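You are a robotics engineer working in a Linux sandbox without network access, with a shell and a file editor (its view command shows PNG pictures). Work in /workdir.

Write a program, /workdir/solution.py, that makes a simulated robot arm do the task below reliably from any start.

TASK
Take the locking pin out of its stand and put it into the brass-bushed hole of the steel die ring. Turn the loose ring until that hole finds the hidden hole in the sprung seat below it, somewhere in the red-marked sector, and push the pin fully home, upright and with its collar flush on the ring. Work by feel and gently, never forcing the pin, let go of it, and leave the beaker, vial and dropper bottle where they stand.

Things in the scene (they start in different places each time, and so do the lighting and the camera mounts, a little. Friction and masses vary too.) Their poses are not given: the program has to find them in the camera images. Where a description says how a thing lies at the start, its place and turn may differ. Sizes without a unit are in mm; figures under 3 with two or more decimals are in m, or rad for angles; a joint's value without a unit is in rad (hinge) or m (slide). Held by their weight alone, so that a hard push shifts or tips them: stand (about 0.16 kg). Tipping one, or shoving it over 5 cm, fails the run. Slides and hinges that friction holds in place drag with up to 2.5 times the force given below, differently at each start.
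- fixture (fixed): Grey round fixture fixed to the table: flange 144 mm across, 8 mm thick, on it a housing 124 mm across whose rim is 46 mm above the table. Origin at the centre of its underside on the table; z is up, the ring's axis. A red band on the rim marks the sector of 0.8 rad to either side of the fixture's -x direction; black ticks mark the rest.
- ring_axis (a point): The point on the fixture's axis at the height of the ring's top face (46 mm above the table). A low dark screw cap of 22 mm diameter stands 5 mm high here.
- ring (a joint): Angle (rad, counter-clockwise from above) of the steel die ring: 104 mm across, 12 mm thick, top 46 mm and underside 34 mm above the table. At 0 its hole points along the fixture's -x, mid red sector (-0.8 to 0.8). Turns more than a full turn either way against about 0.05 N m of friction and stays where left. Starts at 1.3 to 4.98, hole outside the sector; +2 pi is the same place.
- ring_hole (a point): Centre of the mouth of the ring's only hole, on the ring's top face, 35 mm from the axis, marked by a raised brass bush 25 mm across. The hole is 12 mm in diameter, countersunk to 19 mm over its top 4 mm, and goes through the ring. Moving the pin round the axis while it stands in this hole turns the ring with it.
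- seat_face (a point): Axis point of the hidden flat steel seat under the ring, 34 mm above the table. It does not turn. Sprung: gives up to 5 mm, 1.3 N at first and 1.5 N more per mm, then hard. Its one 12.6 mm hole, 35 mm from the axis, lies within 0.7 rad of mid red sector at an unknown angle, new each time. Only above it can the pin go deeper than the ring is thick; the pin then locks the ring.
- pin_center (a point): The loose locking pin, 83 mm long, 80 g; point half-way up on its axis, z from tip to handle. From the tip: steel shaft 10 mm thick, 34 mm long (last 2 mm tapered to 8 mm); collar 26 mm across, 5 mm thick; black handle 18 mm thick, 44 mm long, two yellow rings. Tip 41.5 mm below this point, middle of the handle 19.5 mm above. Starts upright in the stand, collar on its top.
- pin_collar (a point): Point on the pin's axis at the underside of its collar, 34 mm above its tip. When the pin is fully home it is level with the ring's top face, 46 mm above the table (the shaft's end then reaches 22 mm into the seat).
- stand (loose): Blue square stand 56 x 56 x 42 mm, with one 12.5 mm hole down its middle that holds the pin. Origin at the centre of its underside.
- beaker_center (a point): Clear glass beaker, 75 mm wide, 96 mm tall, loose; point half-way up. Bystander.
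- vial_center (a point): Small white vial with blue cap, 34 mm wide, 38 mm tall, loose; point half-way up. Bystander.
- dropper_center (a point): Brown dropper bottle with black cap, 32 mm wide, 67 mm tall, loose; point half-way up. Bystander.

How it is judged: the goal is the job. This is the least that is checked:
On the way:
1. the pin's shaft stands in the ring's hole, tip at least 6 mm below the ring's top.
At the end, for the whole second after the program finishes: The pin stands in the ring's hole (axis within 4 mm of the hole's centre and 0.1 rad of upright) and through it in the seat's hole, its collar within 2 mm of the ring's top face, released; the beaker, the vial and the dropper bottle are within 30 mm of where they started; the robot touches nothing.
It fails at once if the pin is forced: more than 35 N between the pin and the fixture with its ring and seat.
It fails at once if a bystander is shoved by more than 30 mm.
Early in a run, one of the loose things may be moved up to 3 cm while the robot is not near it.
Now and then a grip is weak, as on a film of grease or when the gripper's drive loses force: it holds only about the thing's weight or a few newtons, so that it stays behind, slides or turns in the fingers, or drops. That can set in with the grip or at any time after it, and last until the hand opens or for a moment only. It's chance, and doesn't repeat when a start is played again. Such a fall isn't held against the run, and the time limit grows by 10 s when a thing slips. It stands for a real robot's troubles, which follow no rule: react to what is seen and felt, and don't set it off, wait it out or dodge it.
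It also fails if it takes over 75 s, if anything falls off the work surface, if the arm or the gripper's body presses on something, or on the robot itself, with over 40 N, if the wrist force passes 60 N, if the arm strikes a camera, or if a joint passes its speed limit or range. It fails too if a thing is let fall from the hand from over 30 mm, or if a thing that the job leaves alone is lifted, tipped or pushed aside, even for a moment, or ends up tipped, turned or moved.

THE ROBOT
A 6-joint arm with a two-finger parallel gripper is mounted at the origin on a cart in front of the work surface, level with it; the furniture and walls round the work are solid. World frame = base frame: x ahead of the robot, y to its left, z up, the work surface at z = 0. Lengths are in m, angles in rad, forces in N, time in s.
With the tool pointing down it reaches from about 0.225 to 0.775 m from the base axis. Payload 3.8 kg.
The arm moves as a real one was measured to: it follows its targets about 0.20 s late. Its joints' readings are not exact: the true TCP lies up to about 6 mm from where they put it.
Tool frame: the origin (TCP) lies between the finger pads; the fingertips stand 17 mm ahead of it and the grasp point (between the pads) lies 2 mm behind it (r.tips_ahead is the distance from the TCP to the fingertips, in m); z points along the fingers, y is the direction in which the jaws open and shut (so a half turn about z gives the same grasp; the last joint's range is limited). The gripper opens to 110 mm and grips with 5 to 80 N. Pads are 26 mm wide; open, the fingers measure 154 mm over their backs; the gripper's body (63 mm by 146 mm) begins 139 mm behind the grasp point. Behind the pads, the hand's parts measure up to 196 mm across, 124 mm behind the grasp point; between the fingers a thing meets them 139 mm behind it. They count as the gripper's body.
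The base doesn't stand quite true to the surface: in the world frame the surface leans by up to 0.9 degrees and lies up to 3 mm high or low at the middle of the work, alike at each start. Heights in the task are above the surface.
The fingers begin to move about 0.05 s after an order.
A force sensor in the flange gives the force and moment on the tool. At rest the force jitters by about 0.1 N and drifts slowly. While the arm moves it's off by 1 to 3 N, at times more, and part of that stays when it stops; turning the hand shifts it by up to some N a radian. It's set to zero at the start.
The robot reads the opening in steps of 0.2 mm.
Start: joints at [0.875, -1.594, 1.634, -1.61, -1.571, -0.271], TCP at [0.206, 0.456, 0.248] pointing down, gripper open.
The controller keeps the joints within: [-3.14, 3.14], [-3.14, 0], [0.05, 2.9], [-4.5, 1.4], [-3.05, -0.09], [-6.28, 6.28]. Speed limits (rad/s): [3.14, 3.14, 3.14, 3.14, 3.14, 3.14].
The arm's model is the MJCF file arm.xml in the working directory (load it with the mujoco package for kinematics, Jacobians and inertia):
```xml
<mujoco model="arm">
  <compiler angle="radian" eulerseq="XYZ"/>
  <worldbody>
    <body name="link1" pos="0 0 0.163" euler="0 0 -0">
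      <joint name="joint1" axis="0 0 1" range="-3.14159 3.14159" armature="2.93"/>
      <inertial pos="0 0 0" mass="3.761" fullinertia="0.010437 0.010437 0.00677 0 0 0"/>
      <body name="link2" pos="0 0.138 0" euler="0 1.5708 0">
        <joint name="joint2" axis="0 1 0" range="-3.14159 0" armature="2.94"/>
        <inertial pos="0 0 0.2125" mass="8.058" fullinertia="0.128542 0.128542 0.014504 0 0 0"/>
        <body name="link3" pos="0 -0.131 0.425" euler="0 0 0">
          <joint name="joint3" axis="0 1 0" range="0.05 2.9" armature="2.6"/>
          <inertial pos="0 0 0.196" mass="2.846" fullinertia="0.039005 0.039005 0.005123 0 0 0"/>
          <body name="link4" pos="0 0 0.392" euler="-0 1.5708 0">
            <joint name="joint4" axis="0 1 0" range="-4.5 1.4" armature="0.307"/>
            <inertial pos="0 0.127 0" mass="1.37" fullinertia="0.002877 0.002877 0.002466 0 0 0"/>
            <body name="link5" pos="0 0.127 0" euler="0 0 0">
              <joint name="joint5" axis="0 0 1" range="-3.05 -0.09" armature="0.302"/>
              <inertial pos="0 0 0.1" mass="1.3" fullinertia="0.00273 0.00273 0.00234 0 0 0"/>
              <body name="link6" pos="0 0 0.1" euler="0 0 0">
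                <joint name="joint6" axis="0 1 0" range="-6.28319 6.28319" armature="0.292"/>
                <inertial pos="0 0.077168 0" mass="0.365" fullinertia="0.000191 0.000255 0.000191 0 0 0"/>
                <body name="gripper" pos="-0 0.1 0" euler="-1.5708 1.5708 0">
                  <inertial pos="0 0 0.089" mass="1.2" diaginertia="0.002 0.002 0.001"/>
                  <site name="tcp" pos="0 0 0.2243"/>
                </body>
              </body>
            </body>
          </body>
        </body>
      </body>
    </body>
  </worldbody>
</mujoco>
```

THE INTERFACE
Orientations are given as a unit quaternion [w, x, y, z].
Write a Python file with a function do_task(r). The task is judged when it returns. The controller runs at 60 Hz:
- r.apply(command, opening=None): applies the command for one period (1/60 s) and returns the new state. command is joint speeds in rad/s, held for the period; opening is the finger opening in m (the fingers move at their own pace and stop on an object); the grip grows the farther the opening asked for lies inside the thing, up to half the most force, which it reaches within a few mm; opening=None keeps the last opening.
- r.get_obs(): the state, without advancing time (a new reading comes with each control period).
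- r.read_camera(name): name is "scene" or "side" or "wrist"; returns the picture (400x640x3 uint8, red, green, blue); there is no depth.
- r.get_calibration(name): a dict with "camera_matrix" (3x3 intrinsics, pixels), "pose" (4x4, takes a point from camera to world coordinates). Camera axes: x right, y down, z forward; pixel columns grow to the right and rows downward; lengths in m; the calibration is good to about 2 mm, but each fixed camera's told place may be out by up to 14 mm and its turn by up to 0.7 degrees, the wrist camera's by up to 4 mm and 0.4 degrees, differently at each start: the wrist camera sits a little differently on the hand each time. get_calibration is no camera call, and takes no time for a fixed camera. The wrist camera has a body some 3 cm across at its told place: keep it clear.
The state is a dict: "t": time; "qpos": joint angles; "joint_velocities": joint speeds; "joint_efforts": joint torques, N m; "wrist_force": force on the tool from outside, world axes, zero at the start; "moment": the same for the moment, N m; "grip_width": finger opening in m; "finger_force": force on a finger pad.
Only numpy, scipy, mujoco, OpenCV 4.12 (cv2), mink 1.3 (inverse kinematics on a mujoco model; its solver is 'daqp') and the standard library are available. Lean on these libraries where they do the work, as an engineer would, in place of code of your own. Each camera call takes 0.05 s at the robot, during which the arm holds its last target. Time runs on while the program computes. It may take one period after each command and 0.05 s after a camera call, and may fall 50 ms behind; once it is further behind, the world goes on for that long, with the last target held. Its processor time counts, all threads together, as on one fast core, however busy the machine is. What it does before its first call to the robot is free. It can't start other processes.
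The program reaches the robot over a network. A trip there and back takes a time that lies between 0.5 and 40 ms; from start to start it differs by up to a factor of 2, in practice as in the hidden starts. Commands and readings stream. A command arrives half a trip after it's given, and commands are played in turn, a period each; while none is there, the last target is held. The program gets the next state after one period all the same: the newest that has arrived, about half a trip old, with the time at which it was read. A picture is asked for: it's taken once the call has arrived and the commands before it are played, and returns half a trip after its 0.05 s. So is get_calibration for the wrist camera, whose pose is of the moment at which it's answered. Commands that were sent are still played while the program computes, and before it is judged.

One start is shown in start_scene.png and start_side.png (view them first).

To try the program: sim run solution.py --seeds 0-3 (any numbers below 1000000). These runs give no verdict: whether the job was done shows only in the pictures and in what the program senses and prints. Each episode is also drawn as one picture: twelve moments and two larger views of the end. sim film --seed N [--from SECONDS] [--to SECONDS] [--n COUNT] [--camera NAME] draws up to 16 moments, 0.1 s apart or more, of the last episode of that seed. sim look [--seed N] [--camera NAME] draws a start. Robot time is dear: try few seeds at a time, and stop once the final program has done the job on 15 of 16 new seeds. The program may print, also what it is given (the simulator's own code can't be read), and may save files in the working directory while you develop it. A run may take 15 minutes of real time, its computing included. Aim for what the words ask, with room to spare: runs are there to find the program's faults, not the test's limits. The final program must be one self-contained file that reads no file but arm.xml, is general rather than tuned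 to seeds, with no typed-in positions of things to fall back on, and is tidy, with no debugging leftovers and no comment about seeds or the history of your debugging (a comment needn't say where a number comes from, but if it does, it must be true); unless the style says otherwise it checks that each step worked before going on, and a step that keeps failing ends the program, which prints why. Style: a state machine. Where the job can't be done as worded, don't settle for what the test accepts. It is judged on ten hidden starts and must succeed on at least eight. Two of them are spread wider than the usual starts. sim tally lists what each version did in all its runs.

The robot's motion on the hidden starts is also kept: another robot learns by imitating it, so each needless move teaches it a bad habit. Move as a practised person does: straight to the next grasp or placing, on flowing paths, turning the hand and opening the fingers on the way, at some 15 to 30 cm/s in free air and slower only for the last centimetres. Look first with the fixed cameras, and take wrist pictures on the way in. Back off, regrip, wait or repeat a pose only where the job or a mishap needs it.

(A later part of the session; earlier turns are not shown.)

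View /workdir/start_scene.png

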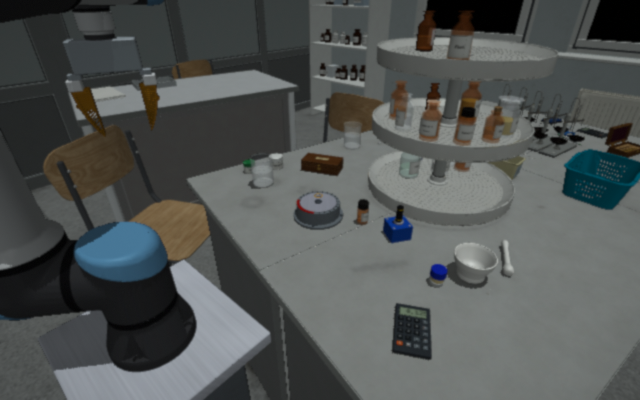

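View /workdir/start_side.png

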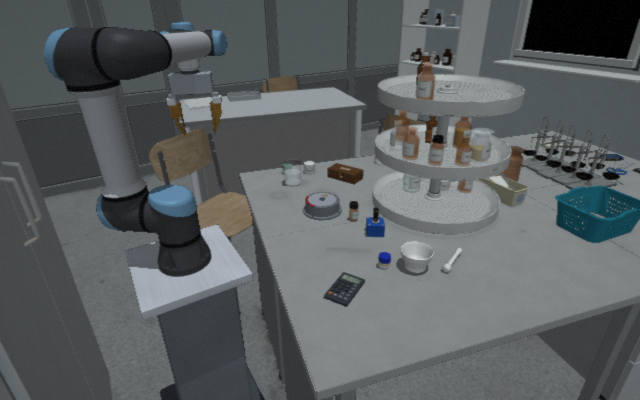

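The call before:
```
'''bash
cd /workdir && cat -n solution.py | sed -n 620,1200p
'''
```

```text
   620	        self.stand = None  # centre of the stand's underside
   621	        self.axis = None  # the ring's axis, on its top face
   622	        self.hole = None  # the mouth of the ring's hole
   623	        self.sector = None  # bearing of the middle of the red sector
   624	        self.ring_seen = False  # whether the wrist camera has measured the axis
   625	        self.pin = None  # the pin in the world, as last seen
   626	        self.held = None  # the pin in the tool frame, while it is held
   627	        self.way = 1  # the sense in which the ring is being turned
   628	
   629	    def run(self):
   630	        state, visits = self.survey, Counter()
   631	        while state is not None:
   632	            name = state.__name__
   633	            visits[name] += 1
   634	            if visits[name] > MOST_VISITS:
   635	                raise Failure(f"'{name}' was tried {MOST_VISITS} times and the pin is still not home")
   636	            print(f"{self.arm.time:5.1f} s  {name}")
   637	            try:
   638	                state = state()
   639	            except Dropped:
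   640	                print("         the pin slipped out of the fingers")
   641	                self.held, self.arm.strokes = None, []
   642	                state = self.let_go
   643	        print(f"{self.arm.time:5.1f} s  done: the pin is home")
   644	
   645	    # -- helpers
   646	
   647	    def step(self, velocity=STILL):
   648	        self.arm.step(velocity)
   649	        if self.held is not None and self.arm.width < EMPTY:
   650	            raise Dropped
   651	
   652	    def move_until(self, done):
   653	        arm = self.arm
   654	        deadline = arm.time + 8
   655	        while not done():
   656	            if arm.time > deadline:
   657	                raise Failure("the arm did not get where it was sent")
   658	            if np.linalg.norm(arm.forces[-1] - arm.forces[0]) > COLLISION:
   659	                arm.halt()
   660	                self.pause(0.3)
   661	                raise Failure("the hand ran into something")
   662	            self.step()
   663	
   664	    def pause(self, duration):
   665	        for _ in range(round(duration / DT)):
   666	            self.step()
   667	
   668	    def tip(self):
   669	        return transform(self.arm.pose, self.held.tip)
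   670	
   671	    def depth(self):
   672	        """How far the held pin's tip is below the ring's top face."""
   673	        return self.axis[2] - self.tip()[2]
   674	
   675	    def floor_at(self, point):
   676	        """Height of the surface on which a pin lies at the given point."""
   677	        to_axis, to_stand = (np.linalg.norm(flat(point - thing)) for thing in (self.axis, self.stand))
   678	        if to_axis < HOUSING_RADIUS:
   679	            return self.axis[2]
   680	        return self.axis[2] - RING_TOP if self.ring_seen and to_axis < to_stand else self.stand[2]
   681	
   682	    def in_ring(self, pin):
   683	        return pin.axis[2] > 0.8 and np.linalg.norm(flat(pin.tip - self.axis)) < HOUSING_RADIUS
   684	
   685	    def is_home(self, pin):
   686	        return self.in_ring(pin) and self.axis[2] - pin.tip[2] > SHAFT - 0.008 and pin.axis[2] > np.cos(0.1)
   687	
   688	    def standing(self, pin):
   689	        """The upright pin, resting on the seat or in the stand, whose handle is where the given pin's is."""
   690	        height = self.axis[2] - RING_THICKNESS if self.in_ring(pin) else self.stand[2] + STAND_HEIGHT - SHAFT
   691	        return Pin(flat(along(pin, HANDLE_MIDDLE)) + height * UP, UP)
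   692	
   693	    def bring_tip_to(self, point):
   694	        """Head for the pose in which the held pin is upright with its tip at the point."""
   695	        rotation = self.arm.goal()[1]
   696	        rotation = turned(swing_between(rotation @ self.held.axis, UP)) @ rotation
   697	        self.arm.head_for(point - rotation @ self.held.tip, rotation=rotation)
   698	
   699	    def feel_down(self, expected, beyond, speed=TOUCH_SPEED, fastest=0.16, free=True):
   700	        """Lower the hand, giving way sideways, until it touches something; tell whether it did.
   701	
   702	        The hand slows to the given speed above the TCP height at which a touch is expected, and gives up the given
   703	        distance beyond it. If it starts out free of everything, the force reading is zeroed on the way.
   704	        """
   705	        arm, now = self.arm, 0.0
   706	        for _ in range(round(8 / DT)):
   707	            above = arm.position[2] - expected
   708	            if free and above > 0.005:
   709	                arm.bias += 0.1 * arm.force
   710	            if arm.force[2] > (2 * TOUCH if free and above > 0.005 else TOUCH):
   711	                arm.halt()
   712	                return True
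   713	            if above < -beyond:
   714	                break
   715	            wanted = np.clip(5 * (arm.target[2] - expected - 0.001), speed, fastest)
   716	            now = min(wanted, now + 0.6 * DT)
   717	            self.step(-now * UP + (above < 0.005 or not free) * 0.0012 * dead_band(flat(arm.force), 1.5))
   718	        return False
   719	
   720	    def close_fingers(self, pin):
   721	        """Grip the pin, which the jaws centre; tell whether the grip is firm and as wide as the handle."""
   722	        arm = self.arm
   723	        arm.opening = SHUT
   724	        deadline = arm.time + 0.8
   725	        self.move_until(lambda: arm.grips_firmly() or arm.time > deadline)
   726	        self.pause(0.08)
   727	        if not arm.grips_firmly() or not EMPTY < arm.width < 2 * HANDLE_RADIUS + 0.002:
   728	            print("         the grip is not firm")
   729	            return False
   730	        tip, axis = moved(np.linalg.inv(arm.pose), pin)
   731	        self.held = Pin(tip * [1, 0, 1], unit(axis * [1, 0, 1]))
   732	        return True
   733	
   734	    def lifted(self, height, clearance):
   735	        """Start lifting the held pin to the given TCP height, and return True once it has risen by the clearance.
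   736	
   737	        If the grip gives way before that, set the pin down again and return False.
   738	        """
   739	        arm = self.arm
   740	        start = arm.target[2]
   741	        arm.shift((height - start) * UP, 0.9)
   742	        self.move_until(lambda: arm.target[2] > start + clearance or not arm.grips_firmly())
   743	        if arm.grips_firmly():
   744	            return True
   745	        print("         the grip gave way")
   746	        arm.halt()
   747	        self.pause(0.3)
   748	        self.feel_down(start + 0.004, 0.0, speed=0.012, fastest=0.012, free=False)
   749	        return False
   750	
   751	    def take_lying_pin(self, floor, reach, highest):
   752	        """Feel for the floor with fingers that reach so far below the TCP, grip the lying pin and start to lift it.
   753	
   754	        The hand goes slowly from the given height on, below which the fingers might meet something else.
   755	        Tells whether the pin came up.
   756	        """
   757	        arm = self.arm
   758	        arm.tare()
   759	        if not self.feel_down(highest + reach, highest - floor + 0.008, speed=0.012):
   760	            return False
   761	        middle = flat(along(self.pin, HANDLE_MIDDLE)) + (arm.position[2] - reach + FLAT[1]) * UP
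   762	        place = arm.position + 0.002 * UP
   763	        for _ in range(3):
   764	            arm.head_for(place, 0.3)
   765	            self.pause(0.5)
   766	            if self.close_fingers(lying_pin(middle, bearing(self.pin.axis), FLAT[0])) and self.lifted(LOOK_HEIGHT, 0.06):
   767	                return True
   768	            if arm.width < EMPTY:
   769	                break
   770	            self.held, arm.opening = None, AJAR + 0.004
   771	        return False
   772	
   773	    def look_at_ring(self, view):
   774	        """Update the ring's axis, hole and sector from a wrist picture; tell whether the hole was seen."""
   775	        axis = fit_ring(view, self.axis)
   776	        if axis is not None:
   777	            self.hole, self.axis, self.ring_seen = self.hole + axis - self.axis, axis, True
   778	        if not self.ring_seen:
   779	            return False
   780	        hole, sector = fit_hole(view, self.axis), fit_sector(view, self.axis)
   781	        self.hole = self.hole if hole is None else hole
   782	        self.sector = self.sector if sector is None else sector
   783	        return hole is not None
   784	
   785	    def look_at_held_pin(self, view, hanging=False):
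   786	        """Tell whether the pin has shifted in the fingers, note where it is, and mask it in the picture.
   787	
   788	        Seen from above, a tilt shows well, but a shift sideways looks like a slide, so only a long slide is believed.
   789	        Seen from the side, in a leaning hand, a slide shows well and a tilt does not.
   790	        """
   791	        expected = moved(view.tool, self.held)
   792	        from_above = self.arm.points_down()
   793	        slide, tilt, pin = fit_held_pin(view, expected, 0.5 if from_above else 0.0) or (0.0, 0.0, expected)
   794	        if from_above and slide < (0.008 if hanging else 0.016):
   795	            pin = Pin(view.on_plane([view.project(pin.tip)], expected.tip[2])[0], pin.axis)
   796	        tolerance = (0.006 if from_above else 0.001) + (0.0 if hanging else 0.006)
   797	        shifted = abs(slide) > tolerance or abs(tilt) > 0.045
   798	        if shifted:
   799	            print(f"         the pin's tip is {1000 * np.linalg.norm(pin.tip - expected.tip):.0f} mm off in the fingers")
   800	            self.held = moved(np.linalg.inv(view.tool), pin)
   801	        view.hide(cylinder(moved(view.tool, self.held), SHAFT - 0.01, PIN_LENGTH, 0.0145))
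   802	        return shifted
   803	
   804	    def look_for_pin(self):
   805	        """The loose pin, from a wrist picture: in the ring, in the stand or lying; or None."""
   806	        view = self.arm.wrist_view()
   807	        self.look_at_ring(view)
   808	        circle = self.axis + HOLE_RADIUS * heading(np.arange(60) * np.pi / 30)
   809	        tips = np.vstack([circle - RING_THICKNESS * UP, circle - SHAFT * UP, self.stand + (STAND_HEIGHT - SHAFT) * UP])
   810	        return find_standing_pin(view, tips) or find_lying_pin(view, self.floor_at)
   811	
   812	    # -- the usual states
   813	
   814	    def survey(self):
   815	        """Find the fixture and the stand roughly, with the fixed cameras."""
   816	        fixture = None
   817	        for name in ("scene", "side"):
   818	            view = self.arm.fixed_view(name)
   819	            fixture = fixture or spot_fixture(view)
   820	            if self.stand is None:
   821	                self.stand = spot_stand(view, *work_grid(STAND_HEIGHT / 2, 0.004), 0.004)
   822	            if fixture is not None and self.stand is not None:
   823	                self.axis, self.hole = fixture
   824	                self.arm.calibrate_wrist_camera()
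   825	                return self.reach
   826	        raise Failure("the fixed cameras do not show both the fixture and the stand")
   827	
   828	    def reach(self):
   829	        """Go over the stand, and find it and the pin with the wrist camera on the way in."""
   830	        arm = self.arm
   831	        arm.head_for(flat(self.stand) + TRAVEL_HEIGHT * UP, rotation=hand_down(HAND_YAW))
   832	        for distance in (0.045, 0.01, 0.002):
   833	            self.move_until(lambda: arm.remaining() < distance)
   834	            view = arm.wrist_view()
   835	            centre = spot_stand(view, grid(flat(self.stand) + 0.03 * UP, 0.09, 0.003), True, 0.003)
   836	            if centre is None:
   837	                continue
   838	            stand = fit_stand(view, centre)
   839	            self.stand = flat(centre) if stand is None else stand
   840	            self.pin = None if stand is None else fit_upright_pin(view, stand + (STAND_HEIGHT - SHAFT) * UP)
   841	            if self.pin is not None:
   842	                return self.descend
   843	            arm.head_for(flat(self.stand) + TRAVEL_HEIGHT * UP)
   844	        raise Failure("the wrist camera does not show the pin in its stand")
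   845	
   846	    def descend(self):
   847	        """Bring the fingers down round the standing pin's handle; at the stand, with a last look on the way."""
   848	        arm = self.arm
   849	        arm.opening = LOOSE if self.in_ring(self.pin) else OPEN
   850	        arm.head_for(flat(self.pin.tip) + arm.goal()[0][2] * UP, 0.6)
   851	        arm.head_for(self.pin.tip + GRIP_HEIGHT * UP, 1.2)
   852	        if not self.in_ring(self.pin):
   853	            self.move_until(lambda: arm.position[2] < self.pin.tip[2] + PIN_LENGTH + 0.05)
   854	            pin = fit_upright_pin(arm.wrist_view(), self.pin.tip)
   855	            if pin is None:
   856	                arm.halt()
   857	                return self.let_go
   858	            self.pin = pin
   859	            arm.head_for(pin.tip + GRIP_HEIGHT * UP, 0.35)
   860	        self.move_until(arm.arrived)
   861	        return self.grasp
   862	
   863	    def grasp(self):
   864	        """Grip the standing pin. In the ring it may lean, so there the jaws close slowly, to stand it up."""
   865	        arm = self.arm
   866	        while self.in_ring(self.pin) and arm.opening > AJAR + 0.006:
   867	            arm.opening -= 0.07 * DT
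   868	            self.step()
   869	        arm.tare()
   870	        if not self.close_fingers(self.pin):
   871	            arm.opening = AJAR + 0.006
   872	            return self.regrip if arm.width > EMPTY else self.let_go
   873	        if not self.in_ring(self.pin):
   874	            return self.lift
   875	        if self.look_at_held_pin(arm.wrist_view()):
   876	            self.bring_tip_to(self.tip())
   877	            self.move_until(lambda: arm.arrived(0.0005))
   878	        return self.press
   879	
   880	    def lift(self):
   881	        """Draw the pin straight up, until it must be out of the stand."""
   882	        if self.lifted(TRAVEL_HEIGHT, SHAFT + 0.018):
   883	            return self.carry
   884	        self.arm.opening = AJAR
   885	        return self.regrip
   886	
   887	    def carry(self):
   888	        """Carry the pin over the ring's hole, finding the hole and the red sector on the way in."""
   889	        arm = self.arm
   890	        height = (TRAVEL_HEIGHT - GRIP_HEIGHT) * UP
   891	        self.bring_tip_to(flat(self.hole) + height)
   892	        for distance in (0.09, 0.022, 0.01, 0.002, 0.002):
   893	            self.move_until(lambda: arm.remaining() < distance and (distance > 0.005 or arm.arrived()))
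   894	            view = arm.wrist_view()
   895	            self.look_at_held_pin(view, hanging=True)
   896	            seen = self.look_at_ring(view) and self.sector is not None
   897	            if seen or distance > 0.05 or not arm.points_down():
   898	                self.bring_tip_to(flat(self.hole) + height)
   899	            else:
   900	                self.bring_tip_to(flat(self.axis) + 1.4 * HOLE_RADIUS * heading(HAND_YAW) + height)
   901	            if seen and distance < 0.05 and arm.remaining() < 0.03:
   902	                return self.insert
   903	        raise Failure("the wrist camera does not show the ring's hole and the red sector")
   904	
   905	    def insert(self):
   906	        """Lower the pin into the ring's hole; the countersink may guide it."""
   907	        arm = self.arm
   908	        mouth = self.hole[2] - (arm.goal()[1] @ self.held.tip)[2]
   909	        arm.tare()
   910	        for attempt in range(5):
   911	            if not self.feel_down(mouth, 0.006, free=attempt == 0):
   912	                return self.press
   913	            self.pause(0.2)
   914	        if arm.points_down():
   915	            before = arm.force[2]
   916	            arm.shift(-0.0007 * UP)
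   917	            self.pause(0.6)
   918	            if arm.force[2] < before + 2.5:  # as soft as the seat: the pin is in, but has slid down in the fingers
   919	                return self.ease_off
   920	        print("         the pin does not enter the hole")
   921	        arm.shift(0.03 * UP)
   922	        self.move_until(lambda: not arm.strokes)
   923	        return self.gauge
   924	
   925	    def press(self):
   926	        """Go on down to the sprung seat and load it lightly."""
   927	        arm = self.arm
   928	        seat = arm.position[2] + self.depth() - RING_THICKNESS
   929	        for beyond in (0.002, 0.008):
   930	            touched = self.feel_down(seat, beyond, speed=0.014, fastest=0.02, free=False)
   931	            if not arm.grips_firmly():
   932	                return self.ease_off
   933	            if touched:
   934	                break
   935	        else:
   936	            return self.push_home
   937	        for _ in range(2):
   938	            arm.shift(-max(0.0, PRESS - arm.force[2]) / SEAT_STIFFNESS * UP, 0.1)
   939	            self.pause(0.25)
   940	            if arm.force[2] > PRESS - 1:
   941	                break
   942	        felt = RING_THICKNESS + (np.clip(arm.force[2], TOUCH, 8) - SEAT_PRELOAD) / SEAT_STIFFNESS
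   943	        self.held = Pin(along(self.held, self.depth() - felt), self.held.axis)
   944	        return self.search
   945	
   946	    def search(self):
   947	        """Turn the ring with the pin: briskly to the red sector, then slowly through it until the seat springs up."""
   948	        arm = self.arm
   949	        offset = flat(arm.target + arm.rotation @ self.held.tip - self.axis)
   950	        angle, radius = wrap(bearing(offset) - self.sector), np.linalg.norm(offset)
   951	        if abs(angle) > SECTOR:
   952	            self.way = -np.sign(angle)
   953	        speed, rise, passes, looked = 0.0, 0.0, 0, arm.time
   954	        load, drag, usual_drag = arm.force[2], 0.0, 0.0
   955	        while True:
   956	            outward = unit(flat(self.tip() - self.axis))
   957	            self.hole = self.axis + HOLE_RADIUS * outward
   958	            resistance = -self.way * arm.force @ np.cross(UP, outward)
   959	            if not arm.grips_firmly() or np.linalg.norm(arm.force) > TOO_HARD:
   960	                return self.ease_off
   961	            if arm.force[2] < max(load - 2.5, 1.0) or resistance > 10:
   962	                return self.push_home if abs(angle) < SECTOR + 0.15 else self.ease_off
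   963	            slack = usual_drag > 1.5 and resistance < 0.6 * usual_drag or arm.force[2] < 0.6 * PRESS
   964	            if slack and arm.time > looked + 0.12:
   965	                if self.look_at_held_pin(arm.wrist_view()):
   966	                    return self.ease_off
   967	                looked, usual_drag = arm.time, 0.9 * usual_drag
   968	            if self.way * angle > SECTOR + 0.15:
   969	                self.way, speed, drag, usual_drag, passes = -self.way, 0.0, 0.0, 0.0, passes + 1
   970	                if passes == 2:
   971	                    print("         the seat's hole was not felt")
   972	                    return self.ease_off
   973	            load += 2 * DT * (arm.force[2] - load)
   974	            drag += 6 * DT * (resistance - drag)
   975	            usual_drag = max(usual_drag, drag)
   976	            to_sector = (-self.way * angle - SECTOR) * HOLE_RADIUS
   977	            speed = min(speed + 0.1 * DT, np.clip(SCAN_SPEED + 2.5 * to_sector, SCAN_SPEED, TURN_SPEED))
   978	            before = radius * heading(self.sector + angle) + rise * UP
   979	            angle += self.way * speed * DT / radius
   980	            radius += 0.001 * dead_band(arm.force @ outward, 1.5) * DT
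   981	            rise = np.clip(rise + 0.0004 * (arm.force[2] - PRESS) * DT, -0.0015, 0.0015)
   982	            self.step((radius * heading(self.sector + angle) + rise * UP - before) / DT)
   983	
   984	    def push_home(self):
   985	        """Push the pin into the seat until its collar is felt on the ring."""
   986	        arm = self.arm
   987	        flush = arm.position[2] + self.depth() - SHAFT
   988	        for _ in range(3):
   989	            touched = self.feel_down(flush, 0.004, speed=0.005, fastest=0.02, free=False)
   990	            self.pause(0.15)
   991	            if not touched or self.depth() > SHAFT - 0.003:
   992	                return self.let_go
   993	        return self.ease_off
   994	
   995	    def let_go(self):
   996	        """Open the fingers and rise clear of the pin."""
   997	        arm = self.arm
   998	        self.held, arm.opening = None, OPEN if arm.target[2] < LOOK_HEIGHT - 0.02 else WIDE
   999	        deadline = arm.time + 0.6
  1000	        self.move_until(lambda: arm.width > 0.03 or arm.time > deadline)
  1001	        arm.shift(max(0.0, LOOK_HEIGHT - arm.goal()[0][2]) * UP, 0.7)
  1002	        self.move_until(lambda: arm.arrived(0.005))
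  1003	        return self.inspect
  1004	
  1005	    def inspect(self):
  1006	        """See where the pin is, from here or else from higher up, and go on from there."""
  1007	        arm = self.arm
  1008	        pin = self.look_for_pin()
  1009	        for place in (arm.target, self.axis, self.stand, (self.axis + self.stand) / 2):
  1010	            if pin is not None:
  1011	                break
  1012	            arm.opening = WIDE
  1013	            arm.head_for(flat(place) + SEARCH_HEIGHT * UP, rotation=hand_down(HAND_YAW))
  1014	            self.move_until(lambda: arm.arrived(0.005))
  1015	            pin = self.look_for_pin()
  1016	        if pin is None:
  1017	            raise Failure("the pin is nowhere to be seen")
  1018	        self.pin = pin
  1019	        return None if self.is_home(pin) else self.approach
  1020	
  1021	    # -- the states that follow a mishap
  1022	
  1023	    def regrip(self):
  1024	        """Let the fingers part, and set them at the right height on the standing pin, to grip it afresh."""
  1025	        arm = self.arm
  1026	        self.held = None
  1027	        self.pause(0.2)
  1028	        if arm.points_down():
  1029	            arm.head_for(self.pin.tip + GRIP_HEIGHT * UP, 0.1)
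  1030	        self.move_until(arm.arrived)
  1031	        return self.grasp
  1032	
  1033	    def ease_off(self):
  1034	        """Stand the pin upright on the seat and unload it: a leaning pin would topple, a loaded seat toss it out."""
  1035	        arm = self.arm
  1036	        arm.halt()
  1037	        self.pause(0.25)
  1038	        for turn_hand in (False, True):
  1039	            self.look_at_held_pin(arm.wrist_view())
  1040	            lean = flat(arm.rotation @ self.held.axis)
  1041	            if np.linalg.norm(lean) < 0.045:
  1042	                break
  1043	            if turn_hand:  # the pin did not swing back in the fingers, so the grip holds again
  1044	                self.bring_tip_to(self.tip())
  1045	            else:
  1046	                arm.shift(-GRIP_HEIGHT * lean, 0.7)
  1047	            most = max(np.linalg.norm(flat(arm.force)) + 1, 6)
  1048	            self.move_until(lambda: arm.arrived(0.0005) or np.linalg.norm(flat(arm.force)) > most)
  1049	            arm.halt()
  1050	            self.pause(0.2)
  1051	        if self.depth() > SHAFT - 0.006:
  1052	            return self.let_go
  1053	        arm.shift(np.clip(arm.force[2] - SEAT_PRELOAD / 2, 0, 7) / SEAT_STIFFNESS * UP)
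  1054	        for _ in range(round(0.45 / DT)):
  1055	            self.step(0.002 * dead_band(flat(arm.force), 1.0))
  1056	        place = arm.position if arm.points_down() else self.tip()
  1057	        self.pin = Pin(flat(place) + (self.axis[2] - RING_THICKNESS) * UP, UP)
  1058	        arm.opening = AJAR  # so close to the handle that the fingers still guide it
  1059	        return self.regrip
  1060	
  1061	    def approach(self):
  1062	        """Go over the pin, with the jaws across it if it lies, and look again."""
  1063	        arm, pin = self.arm, self.pin
  1064	        lying = pin.axis[2] < 0.8
  1065	        rotation = hand_down(bearing(pin.axis) if lying else HAND_YAW)
  1066	        place = flat(along(pin, HANDLE_MIDDLE)) + LOOK_HEIGHT * UP
  1067	        if lying or not np.allclose(arm.rotation, rotation, atol=0.02) or np.linalg.norm(place - arm.target) > 0.03:
  1068	            arm.opening = LOOSE
  1069	            arm.head_for(place, rotation=rotation)
  1070	            self.move_until(arm.arrived)
  1071	            self.pin = self.look_for_pin()
  1072	            if self.pin is None:
  1073	                return self.inspect
  1074	            if self.pin.axis @ pin.axis < np.cos(0.25) or np.linalg.norm(flat(self.pin.tip - pin.tip)) > 0.025:
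  1075	                return self.approach
  1076	        if lying:
  1077	            return self.pick_up
  1078	        self.pin = self.standing(self.pin)
  1079	        return self.descend
  1080	
  1081	    def pick_up(self):
  1082	        """Take the lying pin by its handle, from above."""
  1083	        arm = self.arm
  1084	        middle = along(self.pin, HANDLE_MIDDLE)
  1085	        arm.opening = 0.036
  1086	        arm.head_for(flat(middle) + arm.target[2] * UP, rotation=hand_down(bearing(self.pin.axis)))
  1087	        floor = highest = self.floor_at(middle)
  1088	        if np.linalg.norm(flat(middle - self.stand)) < STAND_HALF + 0.04:
  1089	            highest = self.stand[2] + STAND_HEIGHT
  1090	        if np.linalg.norm(flat(middle - self.axis)) < HOUSING_RADIUS + 0.04:
  1091	            highest = self.axis[2]
  1092	        return self.lay_on_ring if self.take_lying_pin(floor, arm.r.tips_ahead, highest) else self.let_go
  1093	
  1094	    def lay_on_ring(self):
  1095	        """Lay the pin on the ring, beside the cap, with its handle to the robot's left, where there is room to lean."""
  1096	        arm = self.arm
  1097	        left = bearing(self.axis) + 1.85
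  1098	
  1099	        def place():
  1100	            aside = 0.028 * heading(left + np.pi / 2)
  1101	            on_hole = abs((self.hole - self.axis - aside) @ unit(aside)) < 0.012
  1102	            return flat(self.axis + (-aside if on_hole else aside) + 0.014 * heading(left))
  1103	
  1104	        arm.head_for(place() + LOOK_HEIGHT * UP, rotation=hand_down(left))
  1105	        self.move_until(lambda: arm.arrived(0.005))
  1106	        view = arm.wrist_view()
  1107	        view.hide(cylinder(moved(view.tool, self.held), 0, PIN_LENGTH, 0.0145))
  1108	        self.look_at_ring(view)
  1109	        arm.head_for(place() + arm.target[2] * UP)
  1110	        arm.tare()
  1111	        if not self.feel_down(self.axis[2] + arm.r.tips_ahead + 0.006, 0.014):
  1112	            raise Failure("the ring was not felt under the pin")
  1113	        self.pause(0.15)
  1114	        self.pin, self.held = moved(arm.pose, self.held), None
  1115	        arm.opening = AJAR + 0.004
  1116	        self.pause(0.3)
  1117	        return self.stand_up
  1118	
  1119	    def stand_up(self):
  1120	        """Grip the pin again with the hand leaning over its handle's end; half a turn of the wrist then stands it up."""
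  1121	        arm = self.arm
  1122	        rotation = turned(np.pi / 4 * unit(np.cross(UP, self.pin.axis))) @ arm.rotation
  1123	        reach = (arm.r.tips_ahead + PAD_HALF) * np.sqrt(0.5)
  1124	        floor = along(self.pin, HANDLE_MIDDLE)[2] - FLAT[1]
  1125	        arm.shift(0.008 * UP)
  1126	        arm.head_for(flat(along(self.pin, 0.07)) + (floor + reach + 0.008) * UP, rotation=rotation)
  1127	        self.move_until(lambda: arm.arrived(0.001))
  1128	        self.pause(0.3)
  1129	        if not self.take_lying_pin(floor, reach, floor):
  1130	            return self.let_go
  1131	        arm.shift(STILL, twist=-np.pi * np.sign(arm.commanded.q[5]))
  1132	        self.move_until(lambda: not arm.strokes)
  1133	        return self.gauge
  1134	
  1135	    def gauge(self):
  1136	        """Find the tip in the hand: rest it on the ring's face, and take the point of the face at which it appears."""
  1137	        arm = self.arm
  1138	        view = arm.wrist_view()
  1139	        self.look_at_held_pin(view, hanging=True)
  1140	        self.look_at_ring(view)
  1141	        spots = self.axis + 0.031 * heading(bearing(self.hole - self.axis) + np.array([-1.4, 1.4]))
  1142	        spot = spots[np.linalg.norm(spots, axis=1).argmin()]
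  1143	        self.bring_tip_to(spot + 0.03 * UP)
  1144	        self.move_until(lambda: arm.arrived(0.004))
  1145	        self.pause(0.2)
  1146	        arm.tare()
  1147	        if not self.feel_down(arm.target[2] - 0.022, 0.025):
  1148	            raise Failure("the ring was not felt under the pin's tip")
  1149	        self.pause(0.2)
  1150	        for _ in range(2):
  1151	            view = arm.wrist_view()
  1152	            self.look_at_held_pin(view, hanging=True)
  1153	            pin = moved(view.tool, self.held)
  1154	            tip = view.on_plane([view.project(pin.tip)], self.axis[2])[0]
  1155	            axis = pin.axis if arm.points_down() else unit(along(pin, GRIP_HEIGHT) - tip)
  1156	            self.held = moved(np.linalg.inv(view.tool), Pin(tip, axis))
  1157	        arm.shift(0.04 * UP)
  1158	        self.move_until(lambda: not arm.strokes)
  1159	        return self.carry
  1160	
  1161	
  1162	def do_task(r):
  1163	    try:
  1164	        Job(r).run()
  1165	    except Failure as failure:
  1166	        print(f"stopped: {failure}")
```

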